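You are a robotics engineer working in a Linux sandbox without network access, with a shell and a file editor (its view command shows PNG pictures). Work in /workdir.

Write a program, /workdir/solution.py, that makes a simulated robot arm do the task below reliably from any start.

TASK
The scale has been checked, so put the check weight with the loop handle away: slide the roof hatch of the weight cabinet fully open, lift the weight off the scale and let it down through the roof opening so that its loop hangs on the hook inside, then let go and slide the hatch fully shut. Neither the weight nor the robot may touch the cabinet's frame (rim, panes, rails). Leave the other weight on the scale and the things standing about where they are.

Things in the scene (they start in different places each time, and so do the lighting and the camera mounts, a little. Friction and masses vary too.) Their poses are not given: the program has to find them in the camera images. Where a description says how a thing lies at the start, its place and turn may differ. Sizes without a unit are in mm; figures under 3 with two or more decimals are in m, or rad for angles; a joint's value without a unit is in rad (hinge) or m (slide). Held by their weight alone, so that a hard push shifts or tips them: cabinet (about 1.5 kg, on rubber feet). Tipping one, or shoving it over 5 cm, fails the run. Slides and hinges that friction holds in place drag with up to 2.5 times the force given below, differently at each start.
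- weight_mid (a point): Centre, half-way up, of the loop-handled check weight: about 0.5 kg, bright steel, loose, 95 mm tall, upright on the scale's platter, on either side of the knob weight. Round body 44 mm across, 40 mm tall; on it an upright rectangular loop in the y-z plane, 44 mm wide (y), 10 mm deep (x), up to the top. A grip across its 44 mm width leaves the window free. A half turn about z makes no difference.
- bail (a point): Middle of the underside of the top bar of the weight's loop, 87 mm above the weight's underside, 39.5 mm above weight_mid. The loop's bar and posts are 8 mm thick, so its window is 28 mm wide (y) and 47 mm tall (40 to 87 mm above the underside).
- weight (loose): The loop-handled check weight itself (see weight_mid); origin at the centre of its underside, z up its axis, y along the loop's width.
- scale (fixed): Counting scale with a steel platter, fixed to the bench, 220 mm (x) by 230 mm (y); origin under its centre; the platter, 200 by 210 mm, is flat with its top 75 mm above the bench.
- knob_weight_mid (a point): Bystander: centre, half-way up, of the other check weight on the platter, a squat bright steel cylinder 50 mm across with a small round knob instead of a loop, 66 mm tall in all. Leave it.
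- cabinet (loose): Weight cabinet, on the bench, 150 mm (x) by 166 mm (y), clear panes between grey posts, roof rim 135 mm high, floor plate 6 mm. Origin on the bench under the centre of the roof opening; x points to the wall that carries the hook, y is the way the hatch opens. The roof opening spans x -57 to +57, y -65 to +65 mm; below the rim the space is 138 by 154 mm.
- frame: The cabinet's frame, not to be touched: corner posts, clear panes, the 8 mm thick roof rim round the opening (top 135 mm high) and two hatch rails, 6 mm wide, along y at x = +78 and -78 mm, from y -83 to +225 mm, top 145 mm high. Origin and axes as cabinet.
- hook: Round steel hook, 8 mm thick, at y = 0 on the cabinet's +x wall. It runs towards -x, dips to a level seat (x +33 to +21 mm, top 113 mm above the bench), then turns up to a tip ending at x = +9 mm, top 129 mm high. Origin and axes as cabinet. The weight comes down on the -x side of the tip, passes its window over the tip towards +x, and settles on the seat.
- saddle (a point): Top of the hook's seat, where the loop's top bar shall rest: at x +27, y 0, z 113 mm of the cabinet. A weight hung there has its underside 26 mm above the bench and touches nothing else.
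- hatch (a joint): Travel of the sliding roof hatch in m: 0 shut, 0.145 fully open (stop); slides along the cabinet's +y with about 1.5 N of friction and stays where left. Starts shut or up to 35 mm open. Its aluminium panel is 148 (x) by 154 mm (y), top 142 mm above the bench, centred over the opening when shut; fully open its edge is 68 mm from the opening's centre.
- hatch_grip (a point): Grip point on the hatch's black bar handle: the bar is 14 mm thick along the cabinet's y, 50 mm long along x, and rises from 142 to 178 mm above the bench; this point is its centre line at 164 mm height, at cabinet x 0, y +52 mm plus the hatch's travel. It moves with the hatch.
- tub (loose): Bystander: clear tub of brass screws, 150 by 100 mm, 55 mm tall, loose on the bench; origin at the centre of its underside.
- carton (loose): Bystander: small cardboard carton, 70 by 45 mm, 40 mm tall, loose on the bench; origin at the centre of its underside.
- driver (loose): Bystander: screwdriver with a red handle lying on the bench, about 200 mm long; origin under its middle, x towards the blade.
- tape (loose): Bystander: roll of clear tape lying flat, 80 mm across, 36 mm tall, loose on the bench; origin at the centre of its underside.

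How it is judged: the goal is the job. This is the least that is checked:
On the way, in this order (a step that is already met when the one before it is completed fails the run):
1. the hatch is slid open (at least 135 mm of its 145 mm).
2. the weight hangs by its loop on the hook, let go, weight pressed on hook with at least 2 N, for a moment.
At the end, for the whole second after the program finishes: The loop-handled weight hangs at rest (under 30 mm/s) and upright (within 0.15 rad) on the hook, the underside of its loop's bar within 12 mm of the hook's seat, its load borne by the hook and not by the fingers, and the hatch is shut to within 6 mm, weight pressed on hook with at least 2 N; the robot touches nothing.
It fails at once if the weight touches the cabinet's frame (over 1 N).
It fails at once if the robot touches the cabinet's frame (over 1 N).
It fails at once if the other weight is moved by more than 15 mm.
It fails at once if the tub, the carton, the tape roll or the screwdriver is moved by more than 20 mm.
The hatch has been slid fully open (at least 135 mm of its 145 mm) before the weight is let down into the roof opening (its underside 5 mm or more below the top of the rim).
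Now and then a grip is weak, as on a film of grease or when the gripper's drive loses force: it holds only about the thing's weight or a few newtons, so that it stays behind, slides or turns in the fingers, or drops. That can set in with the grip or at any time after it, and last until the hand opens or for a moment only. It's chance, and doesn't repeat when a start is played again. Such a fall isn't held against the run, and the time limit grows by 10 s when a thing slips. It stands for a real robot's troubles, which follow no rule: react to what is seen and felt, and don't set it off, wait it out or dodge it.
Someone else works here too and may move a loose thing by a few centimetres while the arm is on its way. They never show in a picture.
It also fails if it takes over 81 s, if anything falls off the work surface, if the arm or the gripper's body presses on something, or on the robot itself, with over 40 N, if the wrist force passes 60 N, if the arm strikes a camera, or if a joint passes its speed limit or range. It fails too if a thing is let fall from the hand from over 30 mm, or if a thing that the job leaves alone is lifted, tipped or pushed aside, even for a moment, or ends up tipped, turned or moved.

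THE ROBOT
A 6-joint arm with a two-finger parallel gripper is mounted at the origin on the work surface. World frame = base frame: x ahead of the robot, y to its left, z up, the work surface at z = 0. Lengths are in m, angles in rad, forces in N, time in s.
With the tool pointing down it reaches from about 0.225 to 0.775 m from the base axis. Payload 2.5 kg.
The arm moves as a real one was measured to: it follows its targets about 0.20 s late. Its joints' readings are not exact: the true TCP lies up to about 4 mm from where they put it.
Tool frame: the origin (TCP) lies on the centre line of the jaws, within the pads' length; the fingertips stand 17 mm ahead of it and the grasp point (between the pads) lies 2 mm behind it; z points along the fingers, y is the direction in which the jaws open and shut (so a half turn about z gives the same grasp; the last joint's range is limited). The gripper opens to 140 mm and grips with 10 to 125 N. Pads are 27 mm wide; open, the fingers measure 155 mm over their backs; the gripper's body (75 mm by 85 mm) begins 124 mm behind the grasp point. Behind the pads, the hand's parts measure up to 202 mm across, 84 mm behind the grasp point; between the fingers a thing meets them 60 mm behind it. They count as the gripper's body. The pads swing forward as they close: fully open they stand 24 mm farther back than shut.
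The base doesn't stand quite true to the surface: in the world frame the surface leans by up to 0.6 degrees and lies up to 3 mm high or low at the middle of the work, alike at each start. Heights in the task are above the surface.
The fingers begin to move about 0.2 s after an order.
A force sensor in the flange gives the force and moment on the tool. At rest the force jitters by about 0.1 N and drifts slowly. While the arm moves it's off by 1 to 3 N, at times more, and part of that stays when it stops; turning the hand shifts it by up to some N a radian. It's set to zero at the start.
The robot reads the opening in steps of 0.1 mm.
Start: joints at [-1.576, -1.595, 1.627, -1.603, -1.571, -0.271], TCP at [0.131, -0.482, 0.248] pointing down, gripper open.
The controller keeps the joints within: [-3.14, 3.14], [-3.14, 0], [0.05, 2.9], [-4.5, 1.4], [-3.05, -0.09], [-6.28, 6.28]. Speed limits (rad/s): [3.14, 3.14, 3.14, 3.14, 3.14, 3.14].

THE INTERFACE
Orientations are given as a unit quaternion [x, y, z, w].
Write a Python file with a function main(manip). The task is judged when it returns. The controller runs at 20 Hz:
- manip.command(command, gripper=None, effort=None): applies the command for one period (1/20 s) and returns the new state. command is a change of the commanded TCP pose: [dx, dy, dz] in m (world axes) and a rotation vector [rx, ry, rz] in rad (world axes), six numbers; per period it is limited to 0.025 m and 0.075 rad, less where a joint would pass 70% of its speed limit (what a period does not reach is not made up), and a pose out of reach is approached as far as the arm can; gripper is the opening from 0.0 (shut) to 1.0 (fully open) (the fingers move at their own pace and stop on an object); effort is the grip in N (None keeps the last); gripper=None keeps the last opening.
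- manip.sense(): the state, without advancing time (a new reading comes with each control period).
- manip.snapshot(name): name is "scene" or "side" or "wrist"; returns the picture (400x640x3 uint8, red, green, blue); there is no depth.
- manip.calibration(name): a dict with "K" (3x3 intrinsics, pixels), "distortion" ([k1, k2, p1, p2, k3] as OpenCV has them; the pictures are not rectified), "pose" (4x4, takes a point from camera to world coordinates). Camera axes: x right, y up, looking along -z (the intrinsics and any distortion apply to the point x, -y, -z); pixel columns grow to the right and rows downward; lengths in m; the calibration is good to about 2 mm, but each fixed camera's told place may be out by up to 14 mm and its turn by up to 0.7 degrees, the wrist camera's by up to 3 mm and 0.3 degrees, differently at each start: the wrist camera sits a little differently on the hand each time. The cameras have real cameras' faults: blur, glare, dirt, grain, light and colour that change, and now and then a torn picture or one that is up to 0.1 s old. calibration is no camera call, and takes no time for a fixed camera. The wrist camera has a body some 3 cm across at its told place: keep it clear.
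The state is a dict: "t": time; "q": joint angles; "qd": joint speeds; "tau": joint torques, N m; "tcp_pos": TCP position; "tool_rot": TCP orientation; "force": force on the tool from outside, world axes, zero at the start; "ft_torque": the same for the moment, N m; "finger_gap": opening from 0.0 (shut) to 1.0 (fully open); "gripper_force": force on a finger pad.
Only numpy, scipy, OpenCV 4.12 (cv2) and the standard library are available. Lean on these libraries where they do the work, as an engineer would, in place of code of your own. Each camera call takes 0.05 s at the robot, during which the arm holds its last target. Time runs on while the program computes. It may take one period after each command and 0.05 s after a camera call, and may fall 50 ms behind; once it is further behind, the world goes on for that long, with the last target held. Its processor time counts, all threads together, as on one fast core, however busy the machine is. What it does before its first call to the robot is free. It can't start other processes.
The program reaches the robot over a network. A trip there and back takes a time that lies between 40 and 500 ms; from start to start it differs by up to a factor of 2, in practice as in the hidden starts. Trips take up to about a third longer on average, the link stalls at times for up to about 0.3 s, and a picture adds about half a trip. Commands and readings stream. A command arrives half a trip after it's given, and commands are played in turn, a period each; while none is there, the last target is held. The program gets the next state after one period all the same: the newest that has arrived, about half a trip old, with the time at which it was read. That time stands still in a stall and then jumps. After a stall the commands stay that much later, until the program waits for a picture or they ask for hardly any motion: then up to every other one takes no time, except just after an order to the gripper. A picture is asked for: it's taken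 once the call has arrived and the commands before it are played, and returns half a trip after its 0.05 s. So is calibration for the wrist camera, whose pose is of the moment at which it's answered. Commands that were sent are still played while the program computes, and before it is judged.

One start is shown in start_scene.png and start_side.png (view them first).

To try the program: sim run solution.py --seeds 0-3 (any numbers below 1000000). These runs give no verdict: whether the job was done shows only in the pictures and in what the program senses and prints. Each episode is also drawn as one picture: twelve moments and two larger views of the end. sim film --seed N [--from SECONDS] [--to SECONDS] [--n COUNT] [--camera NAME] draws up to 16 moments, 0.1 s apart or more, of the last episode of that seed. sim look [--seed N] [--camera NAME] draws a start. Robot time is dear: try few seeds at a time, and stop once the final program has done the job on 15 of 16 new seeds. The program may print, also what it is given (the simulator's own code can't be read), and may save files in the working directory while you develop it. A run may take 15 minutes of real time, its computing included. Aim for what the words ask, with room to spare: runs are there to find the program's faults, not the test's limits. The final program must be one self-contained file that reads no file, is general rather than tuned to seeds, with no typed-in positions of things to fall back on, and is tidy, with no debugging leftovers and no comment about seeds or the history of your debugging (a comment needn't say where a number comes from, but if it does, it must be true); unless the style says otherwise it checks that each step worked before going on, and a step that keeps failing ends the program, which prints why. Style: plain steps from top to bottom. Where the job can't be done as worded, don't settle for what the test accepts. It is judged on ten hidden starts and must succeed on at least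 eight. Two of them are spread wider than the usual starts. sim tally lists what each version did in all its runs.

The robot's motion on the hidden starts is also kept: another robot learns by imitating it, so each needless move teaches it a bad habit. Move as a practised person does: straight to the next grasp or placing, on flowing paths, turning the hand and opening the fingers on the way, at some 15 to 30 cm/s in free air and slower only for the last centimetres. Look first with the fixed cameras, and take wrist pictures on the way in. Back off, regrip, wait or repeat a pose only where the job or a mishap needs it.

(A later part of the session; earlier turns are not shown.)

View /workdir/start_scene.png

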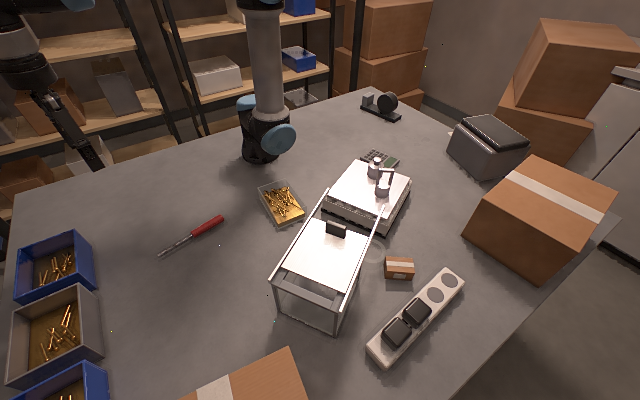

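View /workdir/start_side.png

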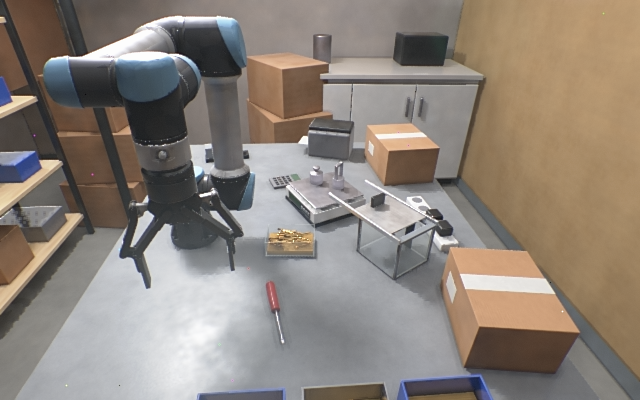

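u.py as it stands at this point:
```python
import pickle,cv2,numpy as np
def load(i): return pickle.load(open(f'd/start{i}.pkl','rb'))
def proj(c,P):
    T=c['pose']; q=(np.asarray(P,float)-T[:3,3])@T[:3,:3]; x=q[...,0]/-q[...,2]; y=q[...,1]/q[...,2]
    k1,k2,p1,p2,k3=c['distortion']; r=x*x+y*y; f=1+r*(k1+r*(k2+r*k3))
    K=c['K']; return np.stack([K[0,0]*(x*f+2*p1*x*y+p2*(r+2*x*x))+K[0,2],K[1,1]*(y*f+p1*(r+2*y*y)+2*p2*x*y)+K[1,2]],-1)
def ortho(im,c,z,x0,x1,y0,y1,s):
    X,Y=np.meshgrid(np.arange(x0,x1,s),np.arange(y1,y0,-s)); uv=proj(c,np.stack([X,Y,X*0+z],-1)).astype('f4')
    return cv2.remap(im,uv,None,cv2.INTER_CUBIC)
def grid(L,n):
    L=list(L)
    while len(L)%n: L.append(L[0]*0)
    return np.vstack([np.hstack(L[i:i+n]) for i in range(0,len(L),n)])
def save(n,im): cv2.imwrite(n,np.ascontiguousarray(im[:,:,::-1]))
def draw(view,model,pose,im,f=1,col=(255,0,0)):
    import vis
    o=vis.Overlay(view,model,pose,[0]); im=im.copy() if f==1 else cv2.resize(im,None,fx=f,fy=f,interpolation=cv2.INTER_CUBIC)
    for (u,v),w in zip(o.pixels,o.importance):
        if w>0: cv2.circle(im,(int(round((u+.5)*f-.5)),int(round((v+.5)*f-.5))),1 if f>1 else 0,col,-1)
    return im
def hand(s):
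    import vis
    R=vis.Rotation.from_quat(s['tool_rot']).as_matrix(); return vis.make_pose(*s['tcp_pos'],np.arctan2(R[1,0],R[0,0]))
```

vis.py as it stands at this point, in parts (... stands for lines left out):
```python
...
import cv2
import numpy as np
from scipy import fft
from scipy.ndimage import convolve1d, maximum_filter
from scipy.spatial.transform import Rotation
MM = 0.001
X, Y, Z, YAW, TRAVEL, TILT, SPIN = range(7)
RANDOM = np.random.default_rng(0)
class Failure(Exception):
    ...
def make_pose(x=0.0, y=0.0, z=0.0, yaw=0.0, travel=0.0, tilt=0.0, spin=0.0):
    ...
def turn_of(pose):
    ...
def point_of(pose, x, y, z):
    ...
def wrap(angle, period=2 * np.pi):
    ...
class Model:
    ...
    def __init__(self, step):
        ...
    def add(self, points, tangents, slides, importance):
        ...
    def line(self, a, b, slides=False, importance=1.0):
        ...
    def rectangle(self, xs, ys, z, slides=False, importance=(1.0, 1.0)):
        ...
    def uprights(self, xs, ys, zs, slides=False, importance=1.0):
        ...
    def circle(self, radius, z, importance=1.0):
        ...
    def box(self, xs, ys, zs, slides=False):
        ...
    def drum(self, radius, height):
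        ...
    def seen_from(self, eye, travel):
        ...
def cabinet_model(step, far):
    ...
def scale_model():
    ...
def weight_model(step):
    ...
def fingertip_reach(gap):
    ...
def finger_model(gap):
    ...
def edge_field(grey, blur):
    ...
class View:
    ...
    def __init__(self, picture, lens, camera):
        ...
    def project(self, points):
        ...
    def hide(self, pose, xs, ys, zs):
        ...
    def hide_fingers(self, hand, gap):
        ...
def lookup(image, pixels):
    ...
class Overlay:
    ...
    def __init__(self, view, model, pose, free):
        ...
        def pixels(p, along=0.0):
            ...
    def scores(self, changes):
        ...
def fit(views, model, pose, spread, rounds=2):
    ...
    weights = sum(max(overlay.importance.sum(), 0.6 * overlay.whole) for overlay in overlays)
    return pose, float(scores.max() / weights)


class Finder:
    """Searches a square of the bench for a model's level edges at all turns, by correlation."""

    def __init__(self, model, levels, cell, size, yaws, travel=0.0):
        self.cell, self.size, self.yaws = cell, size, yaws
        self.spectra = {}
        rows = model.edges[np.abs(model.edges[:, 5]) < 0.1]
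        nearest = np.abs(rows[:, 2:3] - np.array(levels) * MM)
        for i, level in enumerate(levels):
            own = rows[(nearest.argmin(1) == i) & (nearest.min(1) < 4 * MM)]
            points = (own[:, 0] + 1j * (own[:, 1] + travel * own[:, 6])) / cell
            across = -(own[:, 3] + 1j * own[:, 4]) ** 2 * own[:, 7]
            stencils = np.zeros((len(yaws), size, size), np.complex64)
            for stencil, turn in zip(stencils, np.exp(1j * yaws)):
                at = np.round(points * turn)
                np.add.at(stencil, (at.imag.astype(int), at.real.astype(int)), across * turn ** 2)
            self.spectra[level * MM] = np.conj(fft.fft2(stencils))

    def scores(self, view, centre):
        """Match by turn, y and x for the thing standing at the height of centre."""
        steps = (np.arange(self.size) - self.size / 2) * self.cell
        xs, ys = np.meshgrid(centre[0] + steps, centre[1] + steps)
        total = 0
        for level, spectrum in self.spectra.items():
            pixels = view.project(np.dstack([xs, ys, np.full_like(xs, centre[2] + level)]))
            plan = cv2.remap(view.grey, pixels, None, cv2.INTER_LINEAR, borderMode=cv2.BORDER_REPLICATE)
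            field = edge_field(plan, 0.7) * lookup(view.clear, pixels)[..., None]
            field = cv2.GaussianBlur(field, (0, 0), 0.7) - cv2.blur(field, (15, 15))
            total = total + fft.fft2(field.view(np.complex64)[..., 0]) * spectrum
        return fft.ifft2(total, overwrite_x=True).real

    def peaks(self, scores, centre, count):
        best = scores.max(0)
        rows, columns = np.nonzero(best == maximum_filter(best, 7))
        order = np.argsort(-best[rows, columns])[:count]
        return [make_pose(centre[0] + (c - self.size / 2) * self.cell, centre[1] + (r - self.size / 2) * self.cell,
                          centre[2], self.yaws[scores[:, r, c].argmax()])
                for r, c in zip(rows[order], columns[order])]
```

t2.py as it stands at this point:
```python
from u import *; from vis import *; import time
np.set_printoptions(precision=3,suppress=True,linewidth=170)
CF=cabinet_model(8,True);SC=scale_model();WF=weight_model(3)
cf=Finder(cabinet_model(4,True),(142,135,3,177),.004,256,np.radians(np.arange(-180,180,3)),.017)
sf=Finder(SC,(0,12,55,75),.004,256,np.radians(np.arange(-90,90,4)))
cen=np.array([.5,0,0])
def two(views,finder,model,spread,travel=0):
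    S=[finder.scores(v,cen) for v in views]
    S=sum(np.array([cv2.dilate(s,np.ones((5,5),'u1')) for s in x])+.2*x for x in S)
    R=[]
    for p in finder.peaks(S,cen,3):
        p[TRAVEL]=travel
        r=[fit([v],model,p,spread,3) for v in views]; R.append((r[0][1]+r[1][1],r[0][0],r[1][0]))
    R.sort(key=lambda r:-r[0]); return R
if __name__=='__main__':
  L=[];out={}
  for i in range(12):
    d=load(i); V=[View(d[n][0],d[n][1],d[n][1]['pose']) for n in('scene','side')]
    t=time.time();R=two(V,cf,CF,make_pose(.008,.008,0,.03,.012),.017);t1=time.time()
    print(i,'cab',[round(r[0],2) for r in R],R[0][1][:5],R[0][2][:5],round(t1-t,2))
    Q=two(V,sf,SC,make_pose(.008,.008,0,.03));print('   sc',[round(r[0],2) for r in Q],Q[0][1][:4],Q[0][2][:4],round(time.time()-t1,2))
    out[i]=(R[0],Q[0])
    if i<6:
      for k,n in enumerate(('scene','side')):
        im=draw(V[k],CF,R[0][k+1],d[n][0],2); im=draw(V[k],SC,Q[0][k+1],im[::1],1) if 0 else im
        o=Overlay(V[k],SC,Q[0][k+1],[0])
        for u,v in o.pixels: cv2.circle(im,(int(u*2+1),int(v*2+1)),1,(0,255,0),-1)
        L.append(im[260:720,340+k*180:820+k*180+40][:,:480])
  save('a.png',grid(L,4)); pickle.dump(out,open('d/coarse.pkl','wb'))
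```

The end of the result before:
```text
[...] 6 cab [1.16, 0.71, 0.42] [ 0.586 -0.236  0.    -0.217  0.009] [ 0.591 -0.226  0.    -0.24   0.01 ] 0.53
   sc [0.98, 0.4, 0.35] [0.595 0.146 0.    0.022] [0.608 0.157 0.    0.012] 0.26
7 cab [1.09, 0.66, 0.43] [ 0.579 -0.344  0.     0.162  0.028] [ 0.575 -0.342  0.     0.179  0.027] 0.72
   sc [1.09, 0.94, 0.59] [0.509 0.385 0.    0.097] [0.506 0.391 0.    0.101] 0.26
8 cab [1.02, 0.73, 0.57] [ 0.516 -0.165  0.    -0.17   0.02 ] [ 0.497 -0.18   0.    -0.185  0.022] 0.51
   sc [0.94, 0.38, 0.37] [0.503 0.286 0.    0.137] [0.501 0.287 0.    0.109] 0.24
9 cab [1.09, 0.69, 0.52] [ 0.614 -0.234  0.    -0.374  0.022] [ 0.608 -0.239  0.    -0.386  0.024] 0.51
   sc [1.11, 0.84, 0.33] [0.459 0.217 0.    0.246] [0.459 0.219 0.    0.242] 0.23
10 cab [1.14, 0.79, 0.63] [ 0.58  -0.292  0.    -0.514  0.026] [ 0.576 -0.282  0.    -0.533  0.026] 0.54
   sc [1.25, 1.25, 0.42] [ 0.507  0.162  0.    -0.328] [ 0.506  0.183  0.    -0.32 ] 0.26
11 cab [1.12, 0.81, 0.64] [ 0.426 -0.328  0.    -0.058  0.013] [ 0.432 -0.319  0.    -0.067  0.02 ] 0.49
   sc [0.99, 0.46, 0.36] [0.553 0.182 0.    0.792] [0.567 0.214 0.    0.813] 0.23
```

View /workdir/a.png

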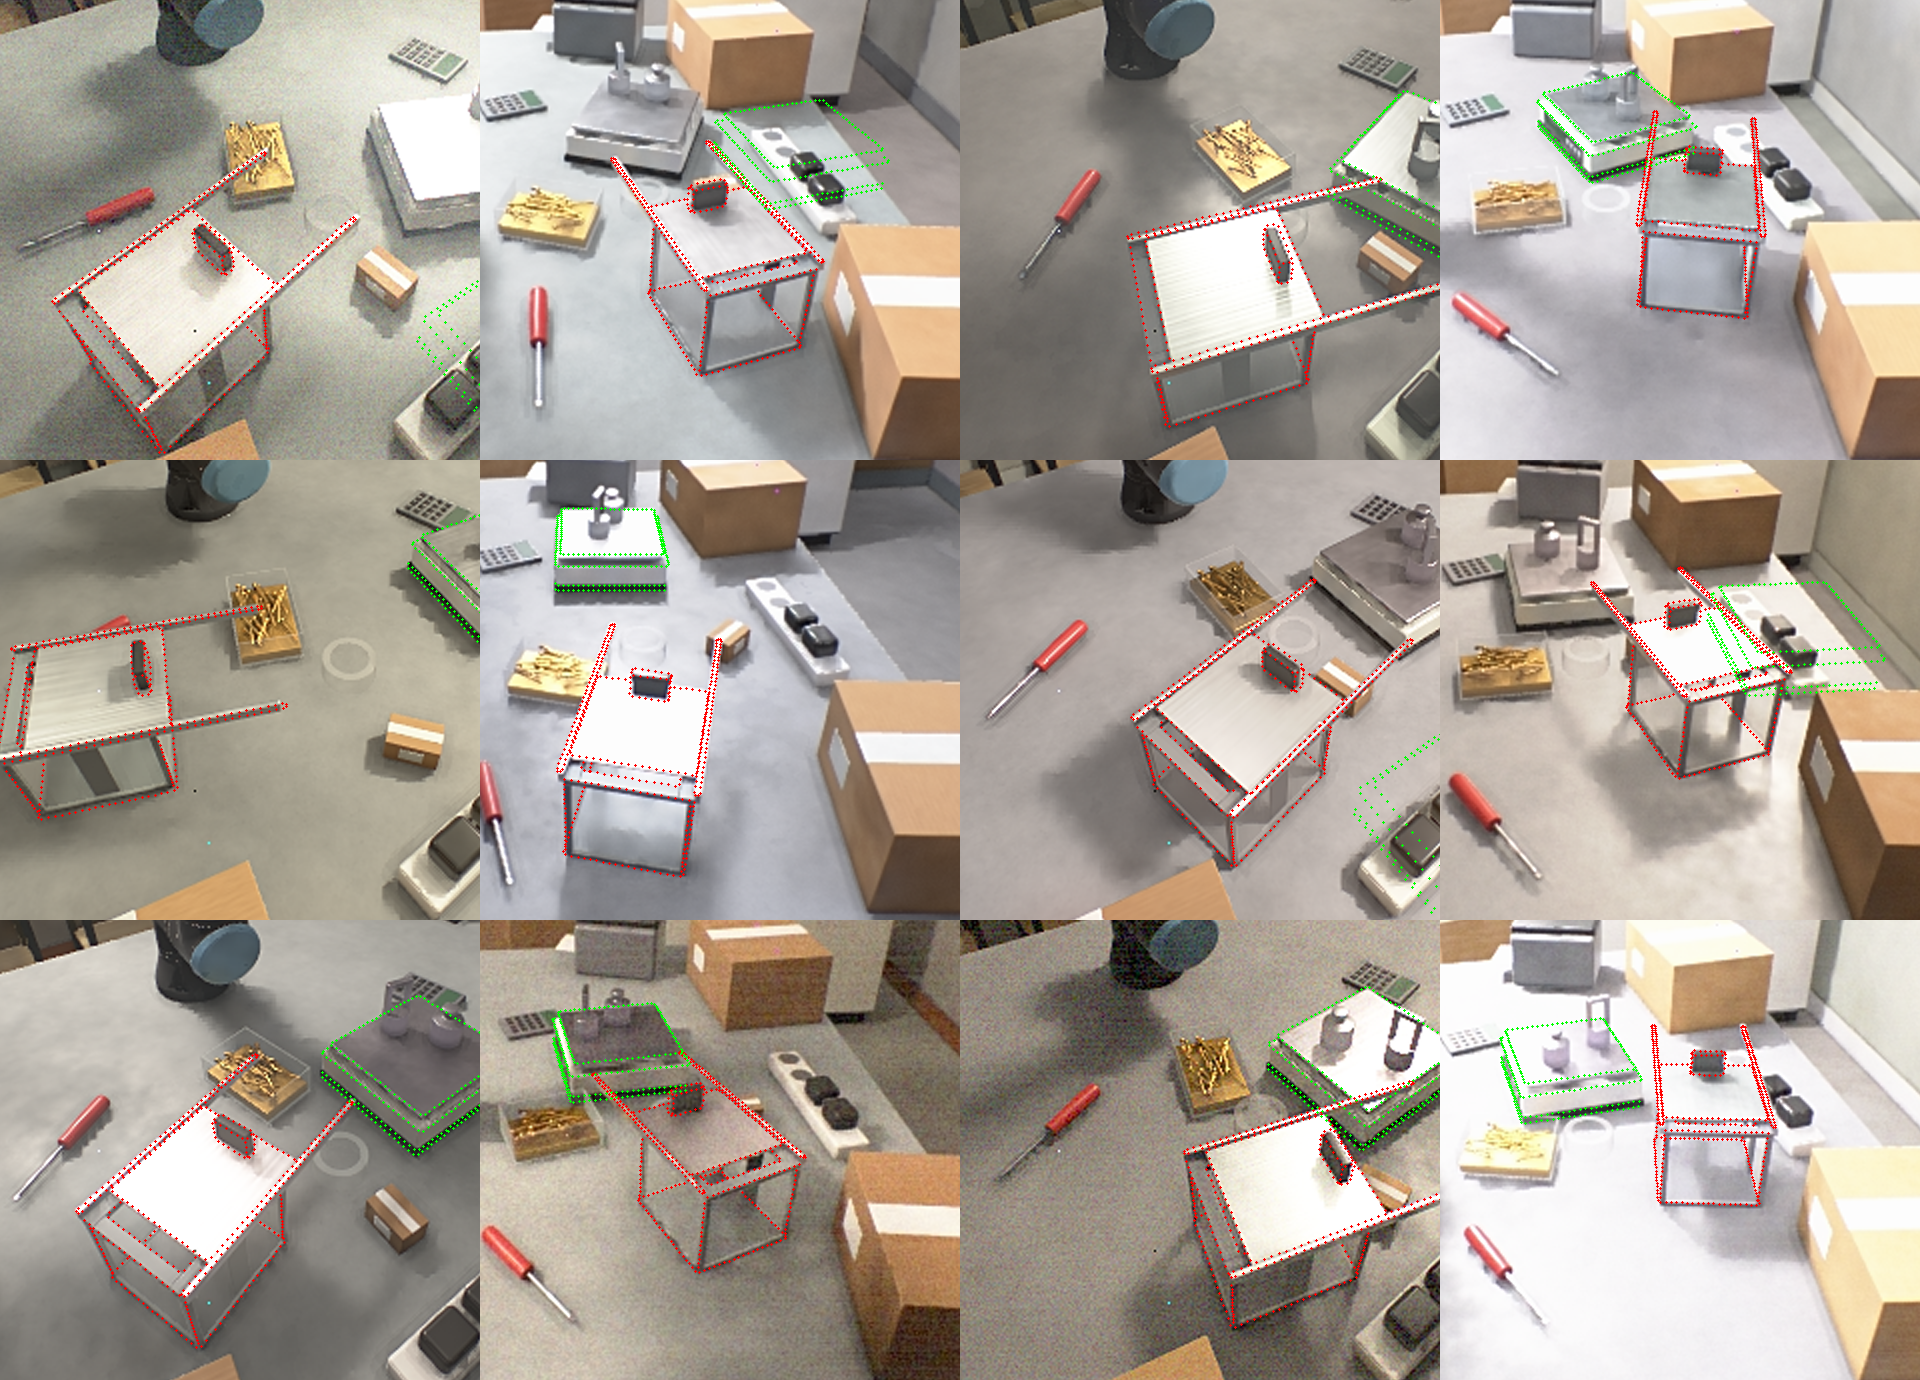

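```bash
cd /workdir; python3 - <<'E'
s=open('vis.py').read()
a=s.index('    def __init__(self, model, levels');b=s.index('    def scores(self, view, centre)')
s=s[:a]+'''    def __init__(self, model, levels, cell, size, yaws, travel=0.0, eye=None):
        """eye, the camera's place from the square's centre, leaves out the edges it cannot see."""
        self.cell, self.size, self.yaws = cell, size, np.radians(yaws)
        self.levels = np.array(levels) * MM
        stencils = np.zeros((len(levels), len(yaws), size, size), np.complex64)
        for k, yaw in enumerate(self.yaws):
            rows = model.edges if eye is None else model.seen_from(eye @ turn_of(make_pose(yaw=yaw)), travel)
            misses = np.abs(rows[:, 2:3] - self.levels)
            usable = (np.abs(rows[:, 5]) < 0.1) & (misses.min(1) < 4 * MM)
            rows, level = rows[usable], misses[usable].argmin(1)
            at = np.round((rows[:, 0] + 1j * (rows[:, 1] + travel * rows[:, 6])) * np.exp(1j * yaw) / cell)
            across = -((rows[:, 3] + 1j * rows[:, 4]) * np.exp(1j * yaw)) ** 2 * rows[:, 7]
            np.add.at(stencils, (level, k, at.imag.astype(int), at.real.astype(int)), across)
        self.spectra = np.conj(fft.fft2(stencils, overwrite_x=True))

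'''+s[b:]
s=s.replace("in self.spectra.items():","in zip(self.levels, self.spectra):").replace("maximum_filter(best, 7)","maximum_filter(best, 9)")
open('vis.py','w').write(s)
E
cat > t2.py <<'E'
from u import *; from vis import *; import time
np.set_printoptions(precision=3,suppress=True,linewidth=170)
CF=cabinet_model(8,True);SC=scale_model();WF=weight_model(3)
cf=Finder(cabinet_model(4,True),(142,135,177),.005,200,np.arange(-180,180,4),.017)
cen=np.array([.5,0,0])
def two(views,finders,model,spread,travel=0):
    S=[f.scores(v,cen) for f,v in zip(finders,views)]
    S=sum(np.array([cv2.dilate(s,np.ones((5,5),'u1')) for s in x])+.2*x for x in S)
    R=[]
    for p in finders[0].peaks(S,cen,3):
        p[TRAVEL]=travel
        r=[fit([v],model,p,spread,2) for v in views]; R.append((r[0][1]+r[1][1],r[0][0],r[1][0]))
    print([round(r[0],2) for r in R],end='')
    R.sort(key=lambda r:-r[0]); return R
if __name__=='__main__':
  L=[];out={}
  for i in range(12):
    d=load(i); V=[View(d[n][0],d[n][1],d[n][1]['pose']) for n in('scene','side')]
    t=time.time();R=two(V,[cf,cf],CF,make_pose(.008,.008,0,.03,.012),.017);t1=time.time()
    print(i,'cab',R[0][1][:5],R[0][2][:5],round(t1-t,2))
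    sf=[Finder(SC,(0,12,55,75),.005,200,np.arange(-90,90,5),eye=v.camera[:3,3]-cen) for v in V]
    Q=two(V,sf,SC,make_pose(.008,.008,0,.03));print('   sc',Q[0][1][:4],Q[0][2][:4],round(time.time()-t1,2))
    sc=(Q[0][1]+Q[0][2])/2
    for v,p in zip(V,Q[0][1:]): v.camera[:3,3]+=(sc-p)[:3]
    t=time.time()
    g=np.arange(-.09,.0901,.003); C=[]
    for yaw in np.radians(np.arange(0,180,15)):
      for qx in(-.045,.045):
       for qy in(-.045,.045):
        p=make_pose(*point_of(sc,qx,qy,.075),yaw); gg=np.arange(-.045,.046,.003)
        ch=np.stack(np.meshgrid(gg,gg),-1).reshape(-1,2)@turn_of(sc)[:2,:2].T
        s=sum(o.scores(ch)/o.whole for o in [Overlay(v,weight_model(5),p,[0,1]) for v in V]); p[:2]+=ch[s.argmax()]; C.append((s.max(),p))
    C.sort(key=lambda c:-c[0]); W=sorted([fit(V,WF,p,make_pose(.003,.003,0,.15)) for s,p in C[:5]],key=lambda r:-r[1])
    print('      w',[(round(s,2),p[[0,1,3]]) for p,s in W[:3]],round(time.time()-t,2))
    out[i]=(R[0],Q[0],W[0])
    for k,n in enumerate(('scene','side')):
        u,v=V[k].project(point_of(sc,0,0,.1)).astype(int)*3
        L.append(draw(V[k],WF,W[0][0],d[n][0],3)[v-150:v+130,u-150:u+150])
  save('a.png',grid(L,6)); pickle.dump(out,open('d/coarse.pkl','wb'))
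E
python3 t2.py
```

View /workdir/a.png

```text
[1.06, 0.56, 0.68]0 cab [ 0.57  -0.296  0.     0.223  0.02 ] [ 0.571 -0.301  0.     0.223  0.018] 0.33
[0.94, 0.41, 0.51]   sc [ 0.527  0.209  0.    -0.405] [ 0.53   0.199  0.    -0.385] 0.45
      w [(0.37, array([ 0.504,  0.274, -0.04 ])), (0.37, array([0.504, 0.274, 3.087])), (0.37, array([ 0.504,  0.274, -0.052]))] 0.53
[1.07, 0.65, 0.65]1 cab [ 0.616 -0.201  0.    -0.302  0.013] [ 0.607 -0.217  0.    -0.318  0.008] 0.39
[0.98, 0.39, 0.4]   sc [0.569 0.204 0.    0.314] [0.569 0.187 0.    0.304] 0.4
      w [(0.37, array([0.588, 0.147, 2.407])), (0.37, array([0.588, 0.147, 2.39 ])), (0.37, array([0.588, 0.147, 2.422]))] 0.59
[1.01, 0.64, 0.45]2 cab [ 0.459 -0.343  0.    -0.333  0.02 ] [ 0.46  -0.345  0.    -0.343  0.027] 0.39
[1.12, 0.86, 0.43]   sc [ 0.502  0.33   0.    -0.096] [ 0.524  0.343  0.    -0.097] 0.4
      w [(0.33, array([0.489, 0.32 , 2.788])), (0.33, array([0.489, 0.32 , 2.786])), (0.33, array([ 0.489,  0.32 , -0.354]))] 0.55
[1.02, 0.67, 0.55]3 cab [ 0.615 -0.179  0.     0.234  0.022] [ 0.612 -0.19   0.     0.224  0.021] 0.28
[0.89, 0.39, 0.35]   sc [ 0.48   0.231  0.    -1.553] [ 0.486  0.215  0.    -1.57 ] 0.36
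      w [(0.39, array([0.51 , 0.21 , 0.839])), (0.39, array([0.51 , 0.209, 0.832])), (0.39, array([0.51 , 0.209, 0.844]))] 0.52
[0.9, 0.48, 0.68]4 cab [ 0.542 -0.229  0.     0.396  0.017] [ 0.55  -0.254  0.     0.385  0.032] 0.39
[0.95, 0.36, 0.33]   sc [0.448 0.197 0.    0.121] [0.456 0.193 0.    0.119] 0.39
      w [(0.34, array([ 0.392,  0.187, -0.03 ])), (0.33, array([ 0.391,  0.187, -0.029])), (0.33, array([0.392, 0.187, 3.065]))] 0.5
[0.99, 0.51, 0.62]5 cab [ 0.64  -0.138  0.    -0.202  0.018] [ 0.637 -0.123  0.    -0.211  0.016] 0.3
[0.93, 0.52, 0.63]   sc [0.465 0.16  0.    0.099] [0.463 0.181 0.    0.098] 0.36
      w [(0.5, array([0.523, 0.178, 1.943])), (0.5, array([0.523, 0.178, 1.967])), (0.5, array([0.523, 0.178, 1.967]))] 0.57
[1.16, 0.72, 0.61]6 cab [ 0.586 -0.236  0.    -0.216  0.009] [ 0.591 -0.226  0.    -0.24   0.01 ] 0.45
[0.98, 0.49, 0.39]   sc [0.595 0.146 0.    0.024] [0.608 0.157 0.    0.012] 0.41
      w [(0.35, array([0.569, 0.22 , 0.475])), (0.35, array([0.569, 0.218, 0.398])), (0.35, array([0.569, 0.218, 0.414]))] 0.62
[1.09, 0.43, 0.48]7 cab [ 0.579 -0.344  0.     0.162  0.027] [ 0.575 -0.342  0.     0.177  0.027] 0.27
[1.09, 0.59, 0.38]   sc [0.509 0.385 0.    0.096] [0.506 0.391 0.    0.1  ] 0.34
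      w [(0.34, array([0.56 , 0.374, 1.392])), (0.34, array([0.559, 0.376, 1.401])), (0.34, array([0.56 , 0.375, 1.355]))] 0.56
[1.02, 0.74, 0.54]8 cab [ 0.516 -0.165  0.    -0.171  0.02 ] [ 0.498 -0.18   0.    -0.187  0.022] 0.41
[0.94, 0.38, 0.42]   sc [0.503 0.285 0.    0.137] [0.501 0.287 0.    0.108] 0.4
      w [(0.31, array([0.503, 0.347, 1.574])), (0.31, array([0.502, 0.347, 1.453])), (0.31, array([0.502, 0.347, 1.457]))] 0.54
[1.09, 0.52, 0.72]9 cab [ 0.614 -0.234  0.    -0.374  0.022] [ 0.608 -0.239  0.    -0.386  0.024] 0.3
[1.11, 0.81, 0.59]   sc [0.459 0.217 0.    0.248] [0.459 0.219 0.    0.245] 0.35
      w [(0.47, array([0.499, 0.273, 2.178])), (0.46, array([0.498, 0.274, 2.098])), (0.46, array([0.498, 0.273, 2.267]))] 0.65
[1.14, 0.78, 0.57]10 cab [ 0.58  -0.292  0.    -0.515  0.025] [ 0.576 -0.282  0.    -0.534  0.026] 0.45
[1.25, 0.73, 0.73]   sc [ 0.507  0.162  0.    -0.328] [ 0.506  0.183  0.    -0.32 ] 0.47
      w [(0.35, array([0.507, 0.1  , 1.262])), (0.35, array([0.507, 0.1  , 1.299])), (0.35, array([0.507, 0.1  , 1.299]))] 0.78
[1.11, 0.62, 0.82]11 cab [ 0.426 -0.328  0.    -0.056  0.013] [ 0.432 -0.319  0.    -0.067  0.02 ] 0.36
[0.35, 0.54, 0.38]   sc [ 0.441 -0.298  0.    -0.045] [ 0.468 -0.291  0.    -0.031] 0.45
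      w [(0.31, array([ 0.424, -0.244,  1.468])), (0.3, array([ 0.417, -0.286,  1.448])), (0.29, array([ 0.417, -0.291,  1.67 ]))] 0.65
```

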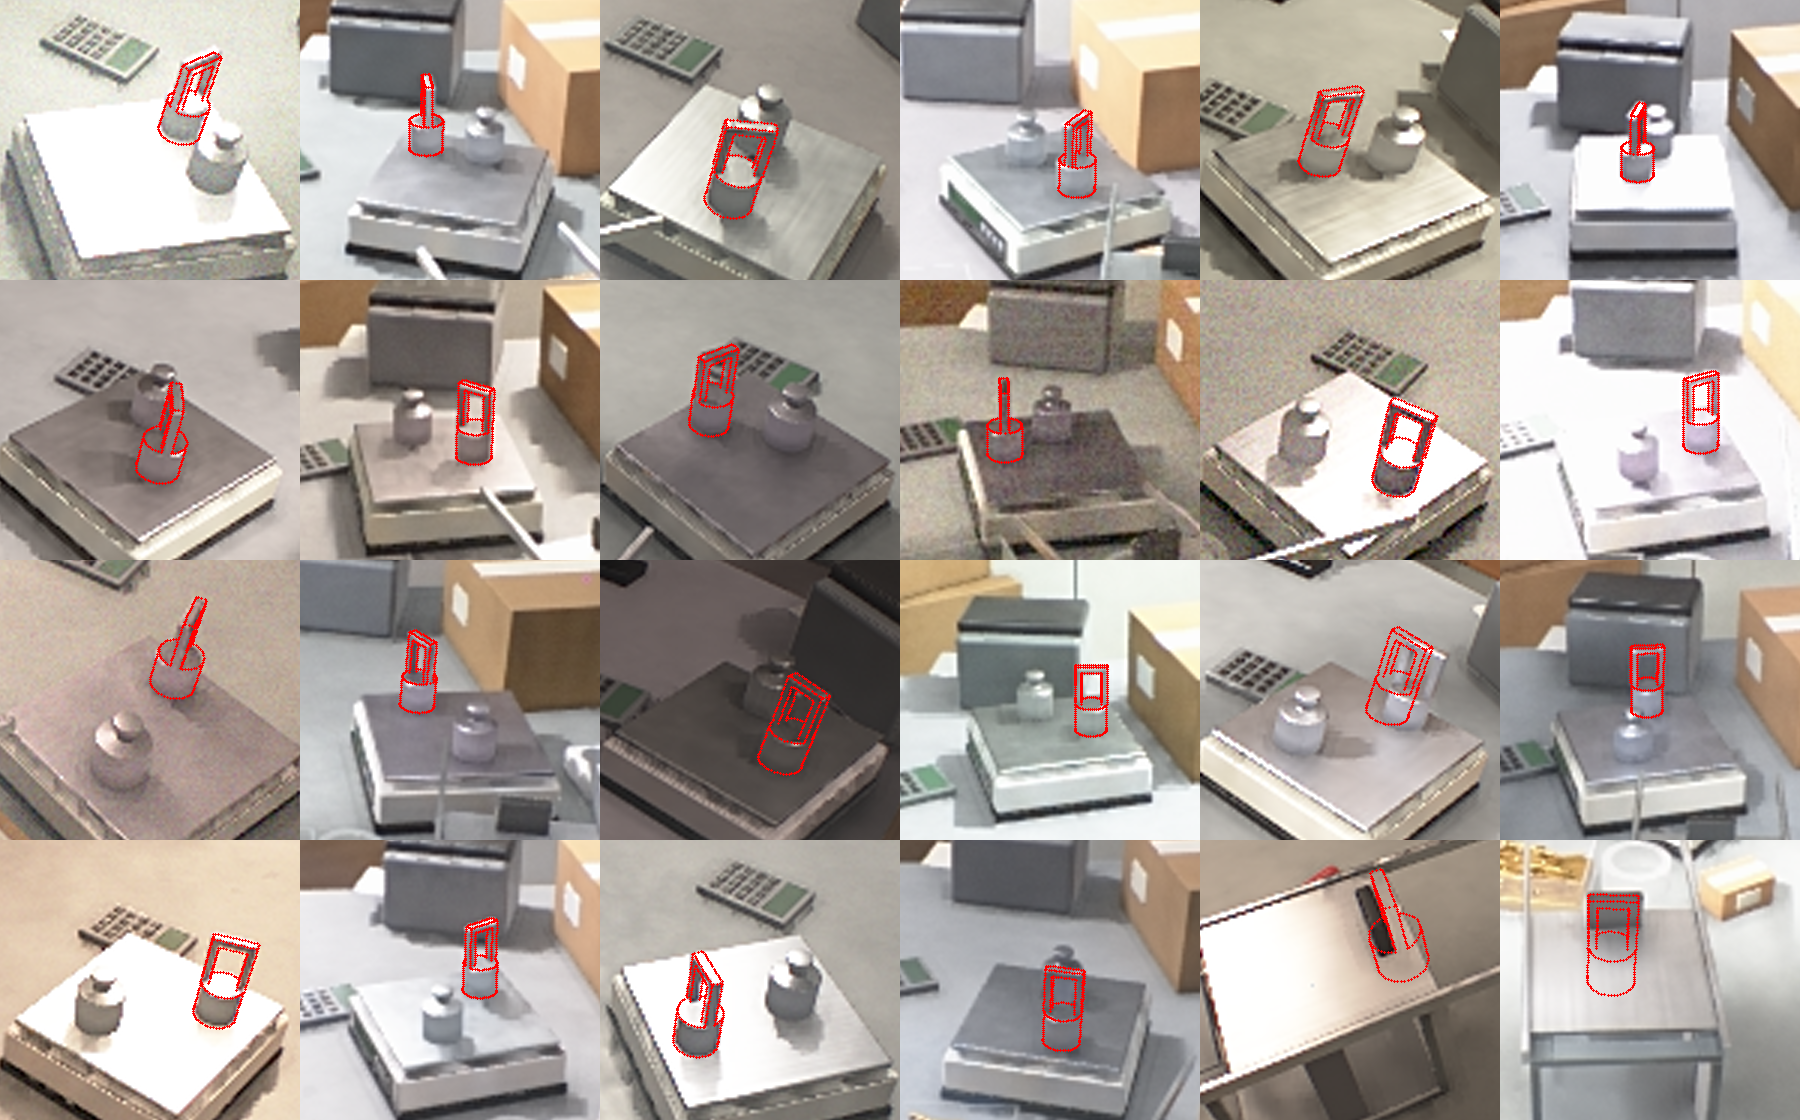

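```bash
cd /workdir; cat > t3.py <<'E'
from u import *; from vis import *; import time
np.set_printoptions(precision=1,suppress=True,linewidth=170)
CN=cabinet_model(4,False);WN=weight_model(1.5);SC=scale_model()
co=pickle.load(open('d/coarse.pkl','rb'))
wf=Finder(weight_model(1),(95,40,0),.0012,200,np.arange(0,180,6))
L=[];M=[]
def fm(p): return np.r_[p[:3]*1e3,np.degrees(p[3]),p[4]*1e3]
for i in (0,2,4,7,5,10):
    P=pickle.load(open(f'd/sv{i}.pkl','rb'))[1]
    im,c,s=P[0];h=hand(s);p,_=fit([View(im,c,c['pose'])],finger_model(.14),h,make_pose(.002,.002,.002,.002),3);off=turn_of(h).T@(p-h)[:3]
    def view(k):
        im,c,s=P[k];T=c['pose'].copy();h=hand(s);T[:3,3]-=turn_of(h)@off;v=View(im,c,T);v.hide_fingers(h,s['finger_gap']*.14);return v
    g=(co[i][0][1]+co[i][0][2])/2; print(i,fm(g))
    for k in (1,2):
        t=time.time();v=view(k)
        cf=Finder(cabinet_model(2,False),(142,135,177),.002,200,np.degrees(g[3])+np.arange(-12,13,1.5),g[4]); t1=time.time()
        cen=point_of(g,0,.06,0)
        R=[]
        for p in cf.peaks(cf.scores(v,cen),cen,3):
            p[4]=g[4];R.append(fit([v],CN,p,make_pose(.002,.003,.004,.008,.004),3))
        p,sc=max(R,key=lambda r:r[1]);print('   cab',fm(p),[round(r[1],2) for r in R],round(t1-t,2),round(time.time()-t,2))
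        if k==2: L.append(draw(v,CN,p,(P[k][0]*(.6+.4*v.clear[...,None])).astype('u1')))
    g=co[i][2][0]; print('  ',fm(g)); VV=[]
    for k in (3,4):
        t=time.time();v=view(k);cen=(co[i][1][1]+co[i][1][2])/2;cen[2]=.075;VV.append(v)
        q,s=fit([v],SC,cen*[1,1,0,1,1,1,1],make_pose(.008,.008,.003,.02),3);print('   scale',fm(q),round(s,2))
        R=[fit([v],WN,p,make_pose(.001,.001,.003,.05),2) for p in wf.peaks(wf.scores(v,cen),cen,5)]
        p,sc=max(R,key=lambda r:r[1]);print('   w',fm(p),[round(r[1],2) for r in R],round(time.time()-t,2))
        u,w=v.project(point_of(p,0,0,.06)).astype(int)*3;M.append(np.pad(draw(v,WN,p,P[k][0],3),((200,200),(200,200),(0,0)))[w+50:w+350,u+50:u+350])
    p,s=fit(VV,WN,p,make_pose(.001,.001,.003,.03),3);print('   joint',fm(p),s)
save('a.png',grid(L,3));save('b.png',grid(M,6))
E
python3 t3.py
```

View /workdir/a.png

View /workdir/b.png

```text
0 [ 570.5 -298.     0.    12.8   19.2]
   cab [ 578.3 -294.2   -4.1   13.2   18.8] [0.87, 0.44, 0.52] 0.05 0.2
   cab [ 578.4 -294.5   -5.    13.2   19. ] [0.84, 0.35, 0.51] 0.08 0.22
   [503.7 274.3  75.   -2.3   0. ]
   scale [537.4 193.5  -1.6 -23.3   0. ] 0.65
   w [510.1 266.3  69.7  -1.1   0. ] [0.49, 0.33, 0.37, 0.32, 0.32] 0.15
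   scale [538.8 194.4  -8.7 -23.1   0. ] 0.75
   w [509.2 265.6  67.2  -0.5   0. ] [0.54, 0.32, 0.3, 0.35, 0.3] 0.15
   joint [510.6 265.2  73.7  -0.6   0. ] 0.502831757068634
2 [ 459.4 -344.3    0.   -19.3   23.4]
   cab [ 449.1 -354.5   -5.2  -19.5   24.1] [0.86, 0.39, 0.5] 0.1 0.25
   cab [ 449.  -354.3   -5.7  -19.5   24.2] [0.85, 0.42, 0.54] 0.04 0.18
   [488.9 320.2  75.  159.8   0. ]
   scale [509.  316.8  -0.1  -6.1   0. ] 0.63
   w [484.6 298.   62.6 153.6   0. ] [0.46, 0.32, 0.28, 0.26, 0.29] 0.16
   scale [511.7 313.8  -7.7  -6.1   0. ] 0.67
   w [483.6 295.9  58.4 154.3   0. ] [0.5, 0.37, 0.28, 0.27, 0.28] 0.16
   joint [485.1 297.9  64.8 153.2   0. ] 0.44976162910461426
4 [ 546.2 -241.5    0.    22.4   24.9]
   cab [ 557.6 -248.2   -5.2   22.7   32.8] [0.81, 0.8, 0.43] 0.08 0.22
   cab [ 556.9 -245.7   -5.7   22.7   30.3] [0.72, 0.58, 0.37] 0.07 0.22
   [391.5 187.4  75.   -1.7   0. ]
   scale [463.  188.   -1.4   6.4   0. ] 0.62
   w [400.4 180.4  66.9 173.3   0. ] [0.5, 0.46, 0.35, 0.28, 0.23] 0.15
   scale [462.9 189.1  -0.6   6.3   0. ] 0.59
   w [400.1 179.4  66.  173.8   0. ] [0.54, 0.36, 0.36, 0.25, 0.27] 0.17
   joint [401.  180.   68.9 173.6   0. ] 0.5082185864448547
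7 [ 576.8 -342.9    0.     9.7   27.4]
   cab [ 583.1 -352.4   -5.3    9.8   27.8] [0.87, 0.41, 0.57] 0.07 0.23
   cab [ 583.4 -352.4   -6.2    9.7   28.1] [0.85, 0.42, 0.49] 0.04 0.18
   [559.9 373.9  75.   79.7   0. ]
   scale [517.7 362.8  -2.5   5.3   0. ] 0.54
   w [568.6 353.1  58.1  88.5   0. ] [0.61, 0.37, 0.31, 0.31, 0.3] 0.15
   scale [508.  365.6  -0.2   7.9   0. ] 0.45
   w [568.8 351.   65.6  86.    0. ] [0.58, 0.31, 0.32, 0.3, 0.3] 0.16
   joint [569.1 352.   72.4  86.2   0. ] 0.5323501229286194
5 [ 638.1 -130.5    0.   -11.8   17. ]
   cab [ 638.3 -138.7   -2.5  -11.6   17.5] [0.82, 0.39, 0.41] 0.08 0.27
   cab [ 638.3 -138.4   -2.5  -11.6   17.5] [0.82, 0.35, 0.46] 0.05 0.25
   [523.3 178.   75.  111.3   0. ]
   scale [467.9 160.2  -9.2   5.2   0. ] 0.75
   w [525.8 168.7  64.9 106.    0. ] [0.59, 0.26, 0.27, 0.22, 0.26] 0.18
   scale [472.9 158.6  -0.8   5.4   0. ] 0.65
   w [526.1 167.4  64.1 106.3   0. ] [0.61, 0.38, 0.33, 0.29, 0.31] 0.17
   joint [526.  168.1  72.6 106.2   0. ] 0.5757653117179871
10 [ 578.3 -287.     0.   -30.    25.9]
   cab [ 577.8 -304.9   -4.5  -29.2   26.2] [0.81, 0.36, 0.43] 0.1 0.26
   cab [ 577.5 -305.2   -5.4  -29.3   26.6] [0.8, 0.43, 0.43] 0.04 0.19
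   [507.2 100.2  75.   72.3   0. ]
   scale [504.5 142.7  -0.  -18.5   0. ] 0.56
   w [506.6  72.1  64.2  77.3   0. ] [0.57, 0.43, 0.4, 0.26, 0.31] 0.16
   scale [506.1 143.4  -9.2 -18.5   0. ] 0.69
   w [506.6  72.4  70.1  77.6   0. ] [0.31, 0.62, 0.27, 0.43, 0.28] 0.18
   joint [506.8  73.5  72.5  76.7   0. ] 0.5719984173774719
```

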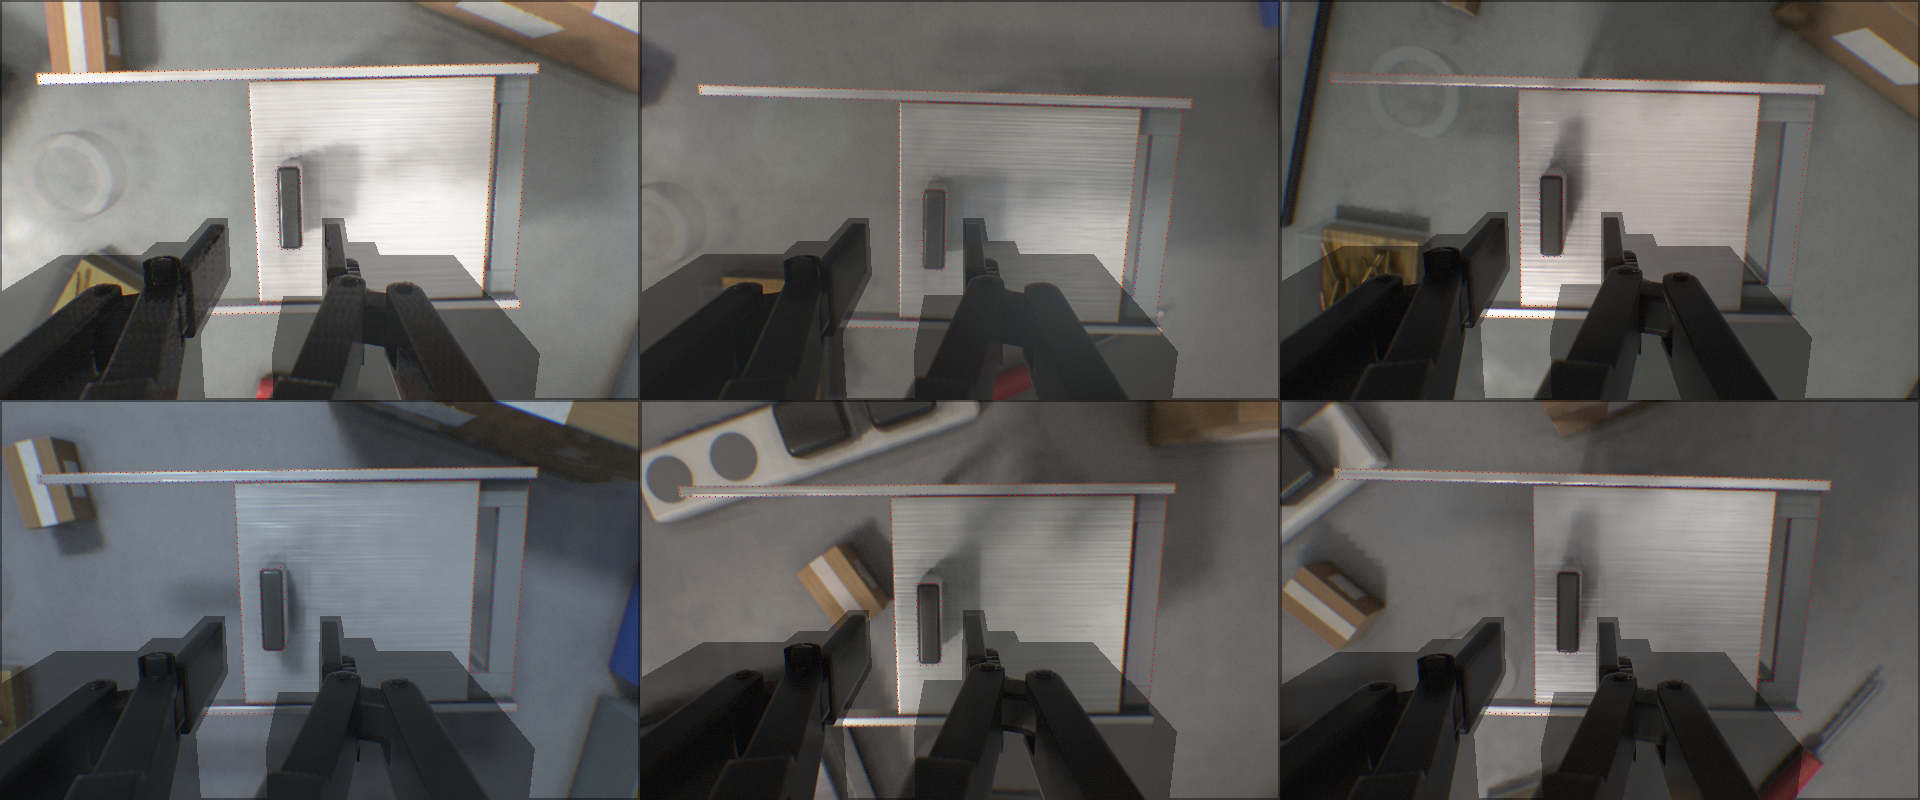

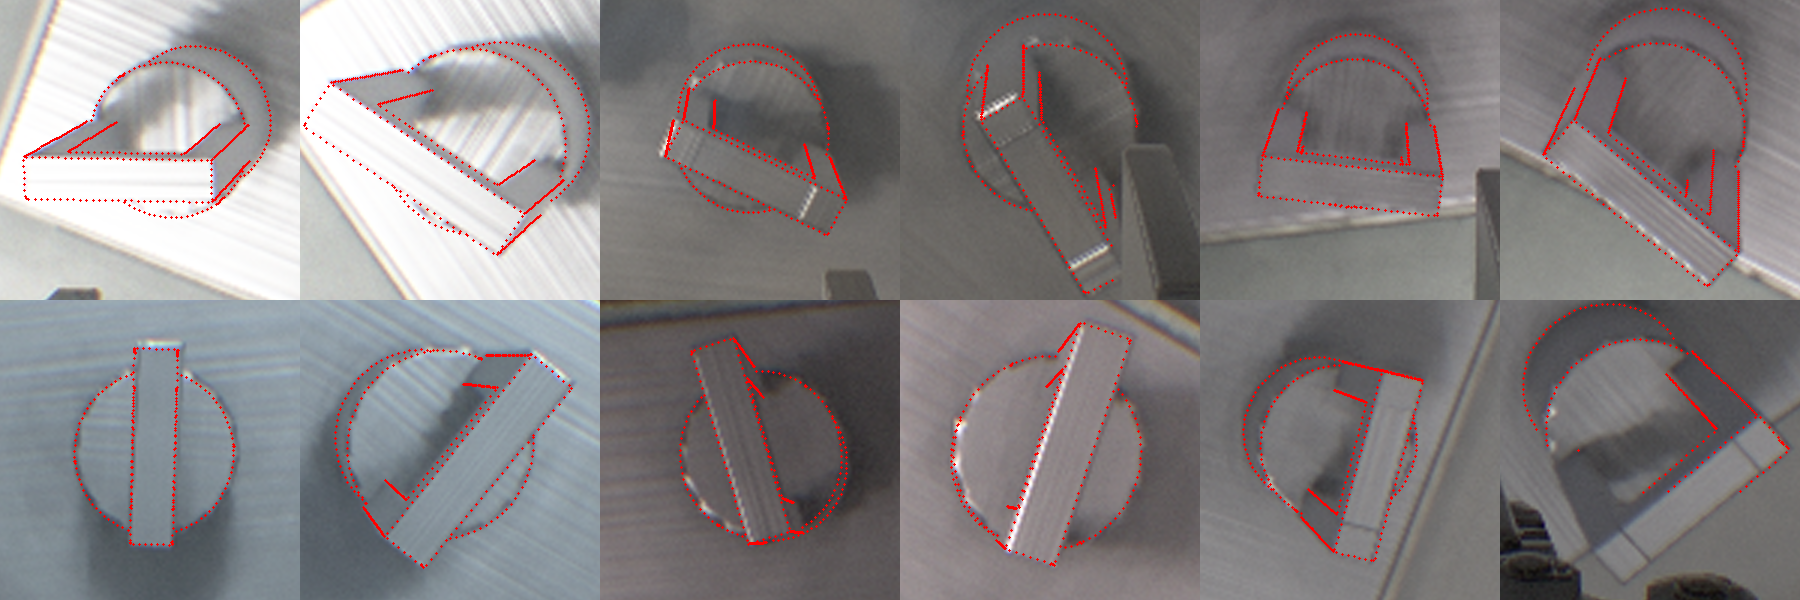

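```bash
cd /workdir; cat > t4.py <<'E'
from u import *; from vis import *
np.set_printoptions(precision=2,suppress=True,linewidth=170)
G={0:(510.6,265.2,-.6),2:(485.1,297.9,153.2),4:(401,180,173.6),7:(569.1,352,86.2),5:(526,168.1,106.2),10:(506.8,73.5,76.7)}
def wm(a,b,r,r0,zc=40):
    m=Model(1.5)
    m.rectangle((-b,b),(-a,a),95,importance=(2.0,1.5));m.box((-b,b),(-a,a),(87,95))
    m.rectangle((-b,b),(-14,14),87,importance=(0,.7))
    m.uprights((-5,5),(-22,22),(40,95),importance=.5);m.uprights((-5,5),(-14,14),(40,87),importance=.5)
    for s in(-1,1): m.box((-5,5),(14*s,22*s),(40,94))
    m.circle(r,zc);m.circle(r0,0,.7);m.drum(21.7,39.5);return m
D={}
for i in G:
    P=pickle.load(open(f'd/sv{i}.pkl','rb'))[1]
    im,c,s=P[0];h=hand(s);p,_=fit([View(im,c,c['pose'])],finger_model(.14),h,make_pose(.002,.002,.002,.002),3);off=turn_of(h).T@(p-h)[:3]
    V=[]
    for im,c,s in P[3:]:
        T=c['pose'].copy();h=hand(s);T[:3,3]-=turn_of(h)@off;v=View(im,c,T);v.hide_fingers(h,s['finger_gap']*.14);V.append(v)
    D[i]=V
for dims in [(22,5,21.5,22),(21.5,5,21.5,22),(21.5,4.6,21.5,22),(21.5,4.6,21,22),(21.5,4.6,21,21.3),(21,4.6,21,22),(21.5,4.3,21,22),(21.5,4.6,20.5,22)]:
    m=wm(*dims);Z=[];S=[]
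    for i,V in D.items():
        p=make_pose(G[i][0]/1e3,G[i][1]/1e3,.072,np.radians(G[i][2]))
        q,s=max([fit(V,m,p,make_pose(.001,.001,.002,.02),3) for _ in range(2)],key=lambda r:r[1]);S.append(s)
        Z.append([q[2]*1e3]+[fit([v],m,q,make_pose(.001,.001,.003,.02),3)[0][2]*1e3 for v in V])
    print(dims,np.mean(S).round(3),np.mean(Z,0),np.std(Z,0))
E
python3 t4.py
```

```text
(22, 5, 21.5, 22) 0.524 [70.84 64.2  65.3 ] [3.24 3.72 3.74]
(21.5, 5, 21.5, 22) 0.524 [71.05 67.93 67.54] [2.48 2.08 3.56]
(21.5, 4.6, 21.5, 22) 0.538 [71.97 67.39 69.5 ] [1.74 4.23 3.88]
(21.5, 4.6, 21, 22) 0.547 [71.91 68.56 69.71] [1.51 4.72 2.96]
(21.5, 4.6, 21, 21.3) 0.551 [72.22 71.2  71.36] [1.48 5.65 4.56]
(21, 4.6, 21, 22) 0.538 [72.57 72.57 71.39] [1.32 5.06 4.  ]
(21.5, 4.3, 21, 22) 0.542 [71.09 69.53 68.1 ] [2.35 2.35 2.67]
(21.5, 4.6, 20.5, 22) 0.548 [71.98 70.79 70.45] [1.48 5.92 2.54]
```

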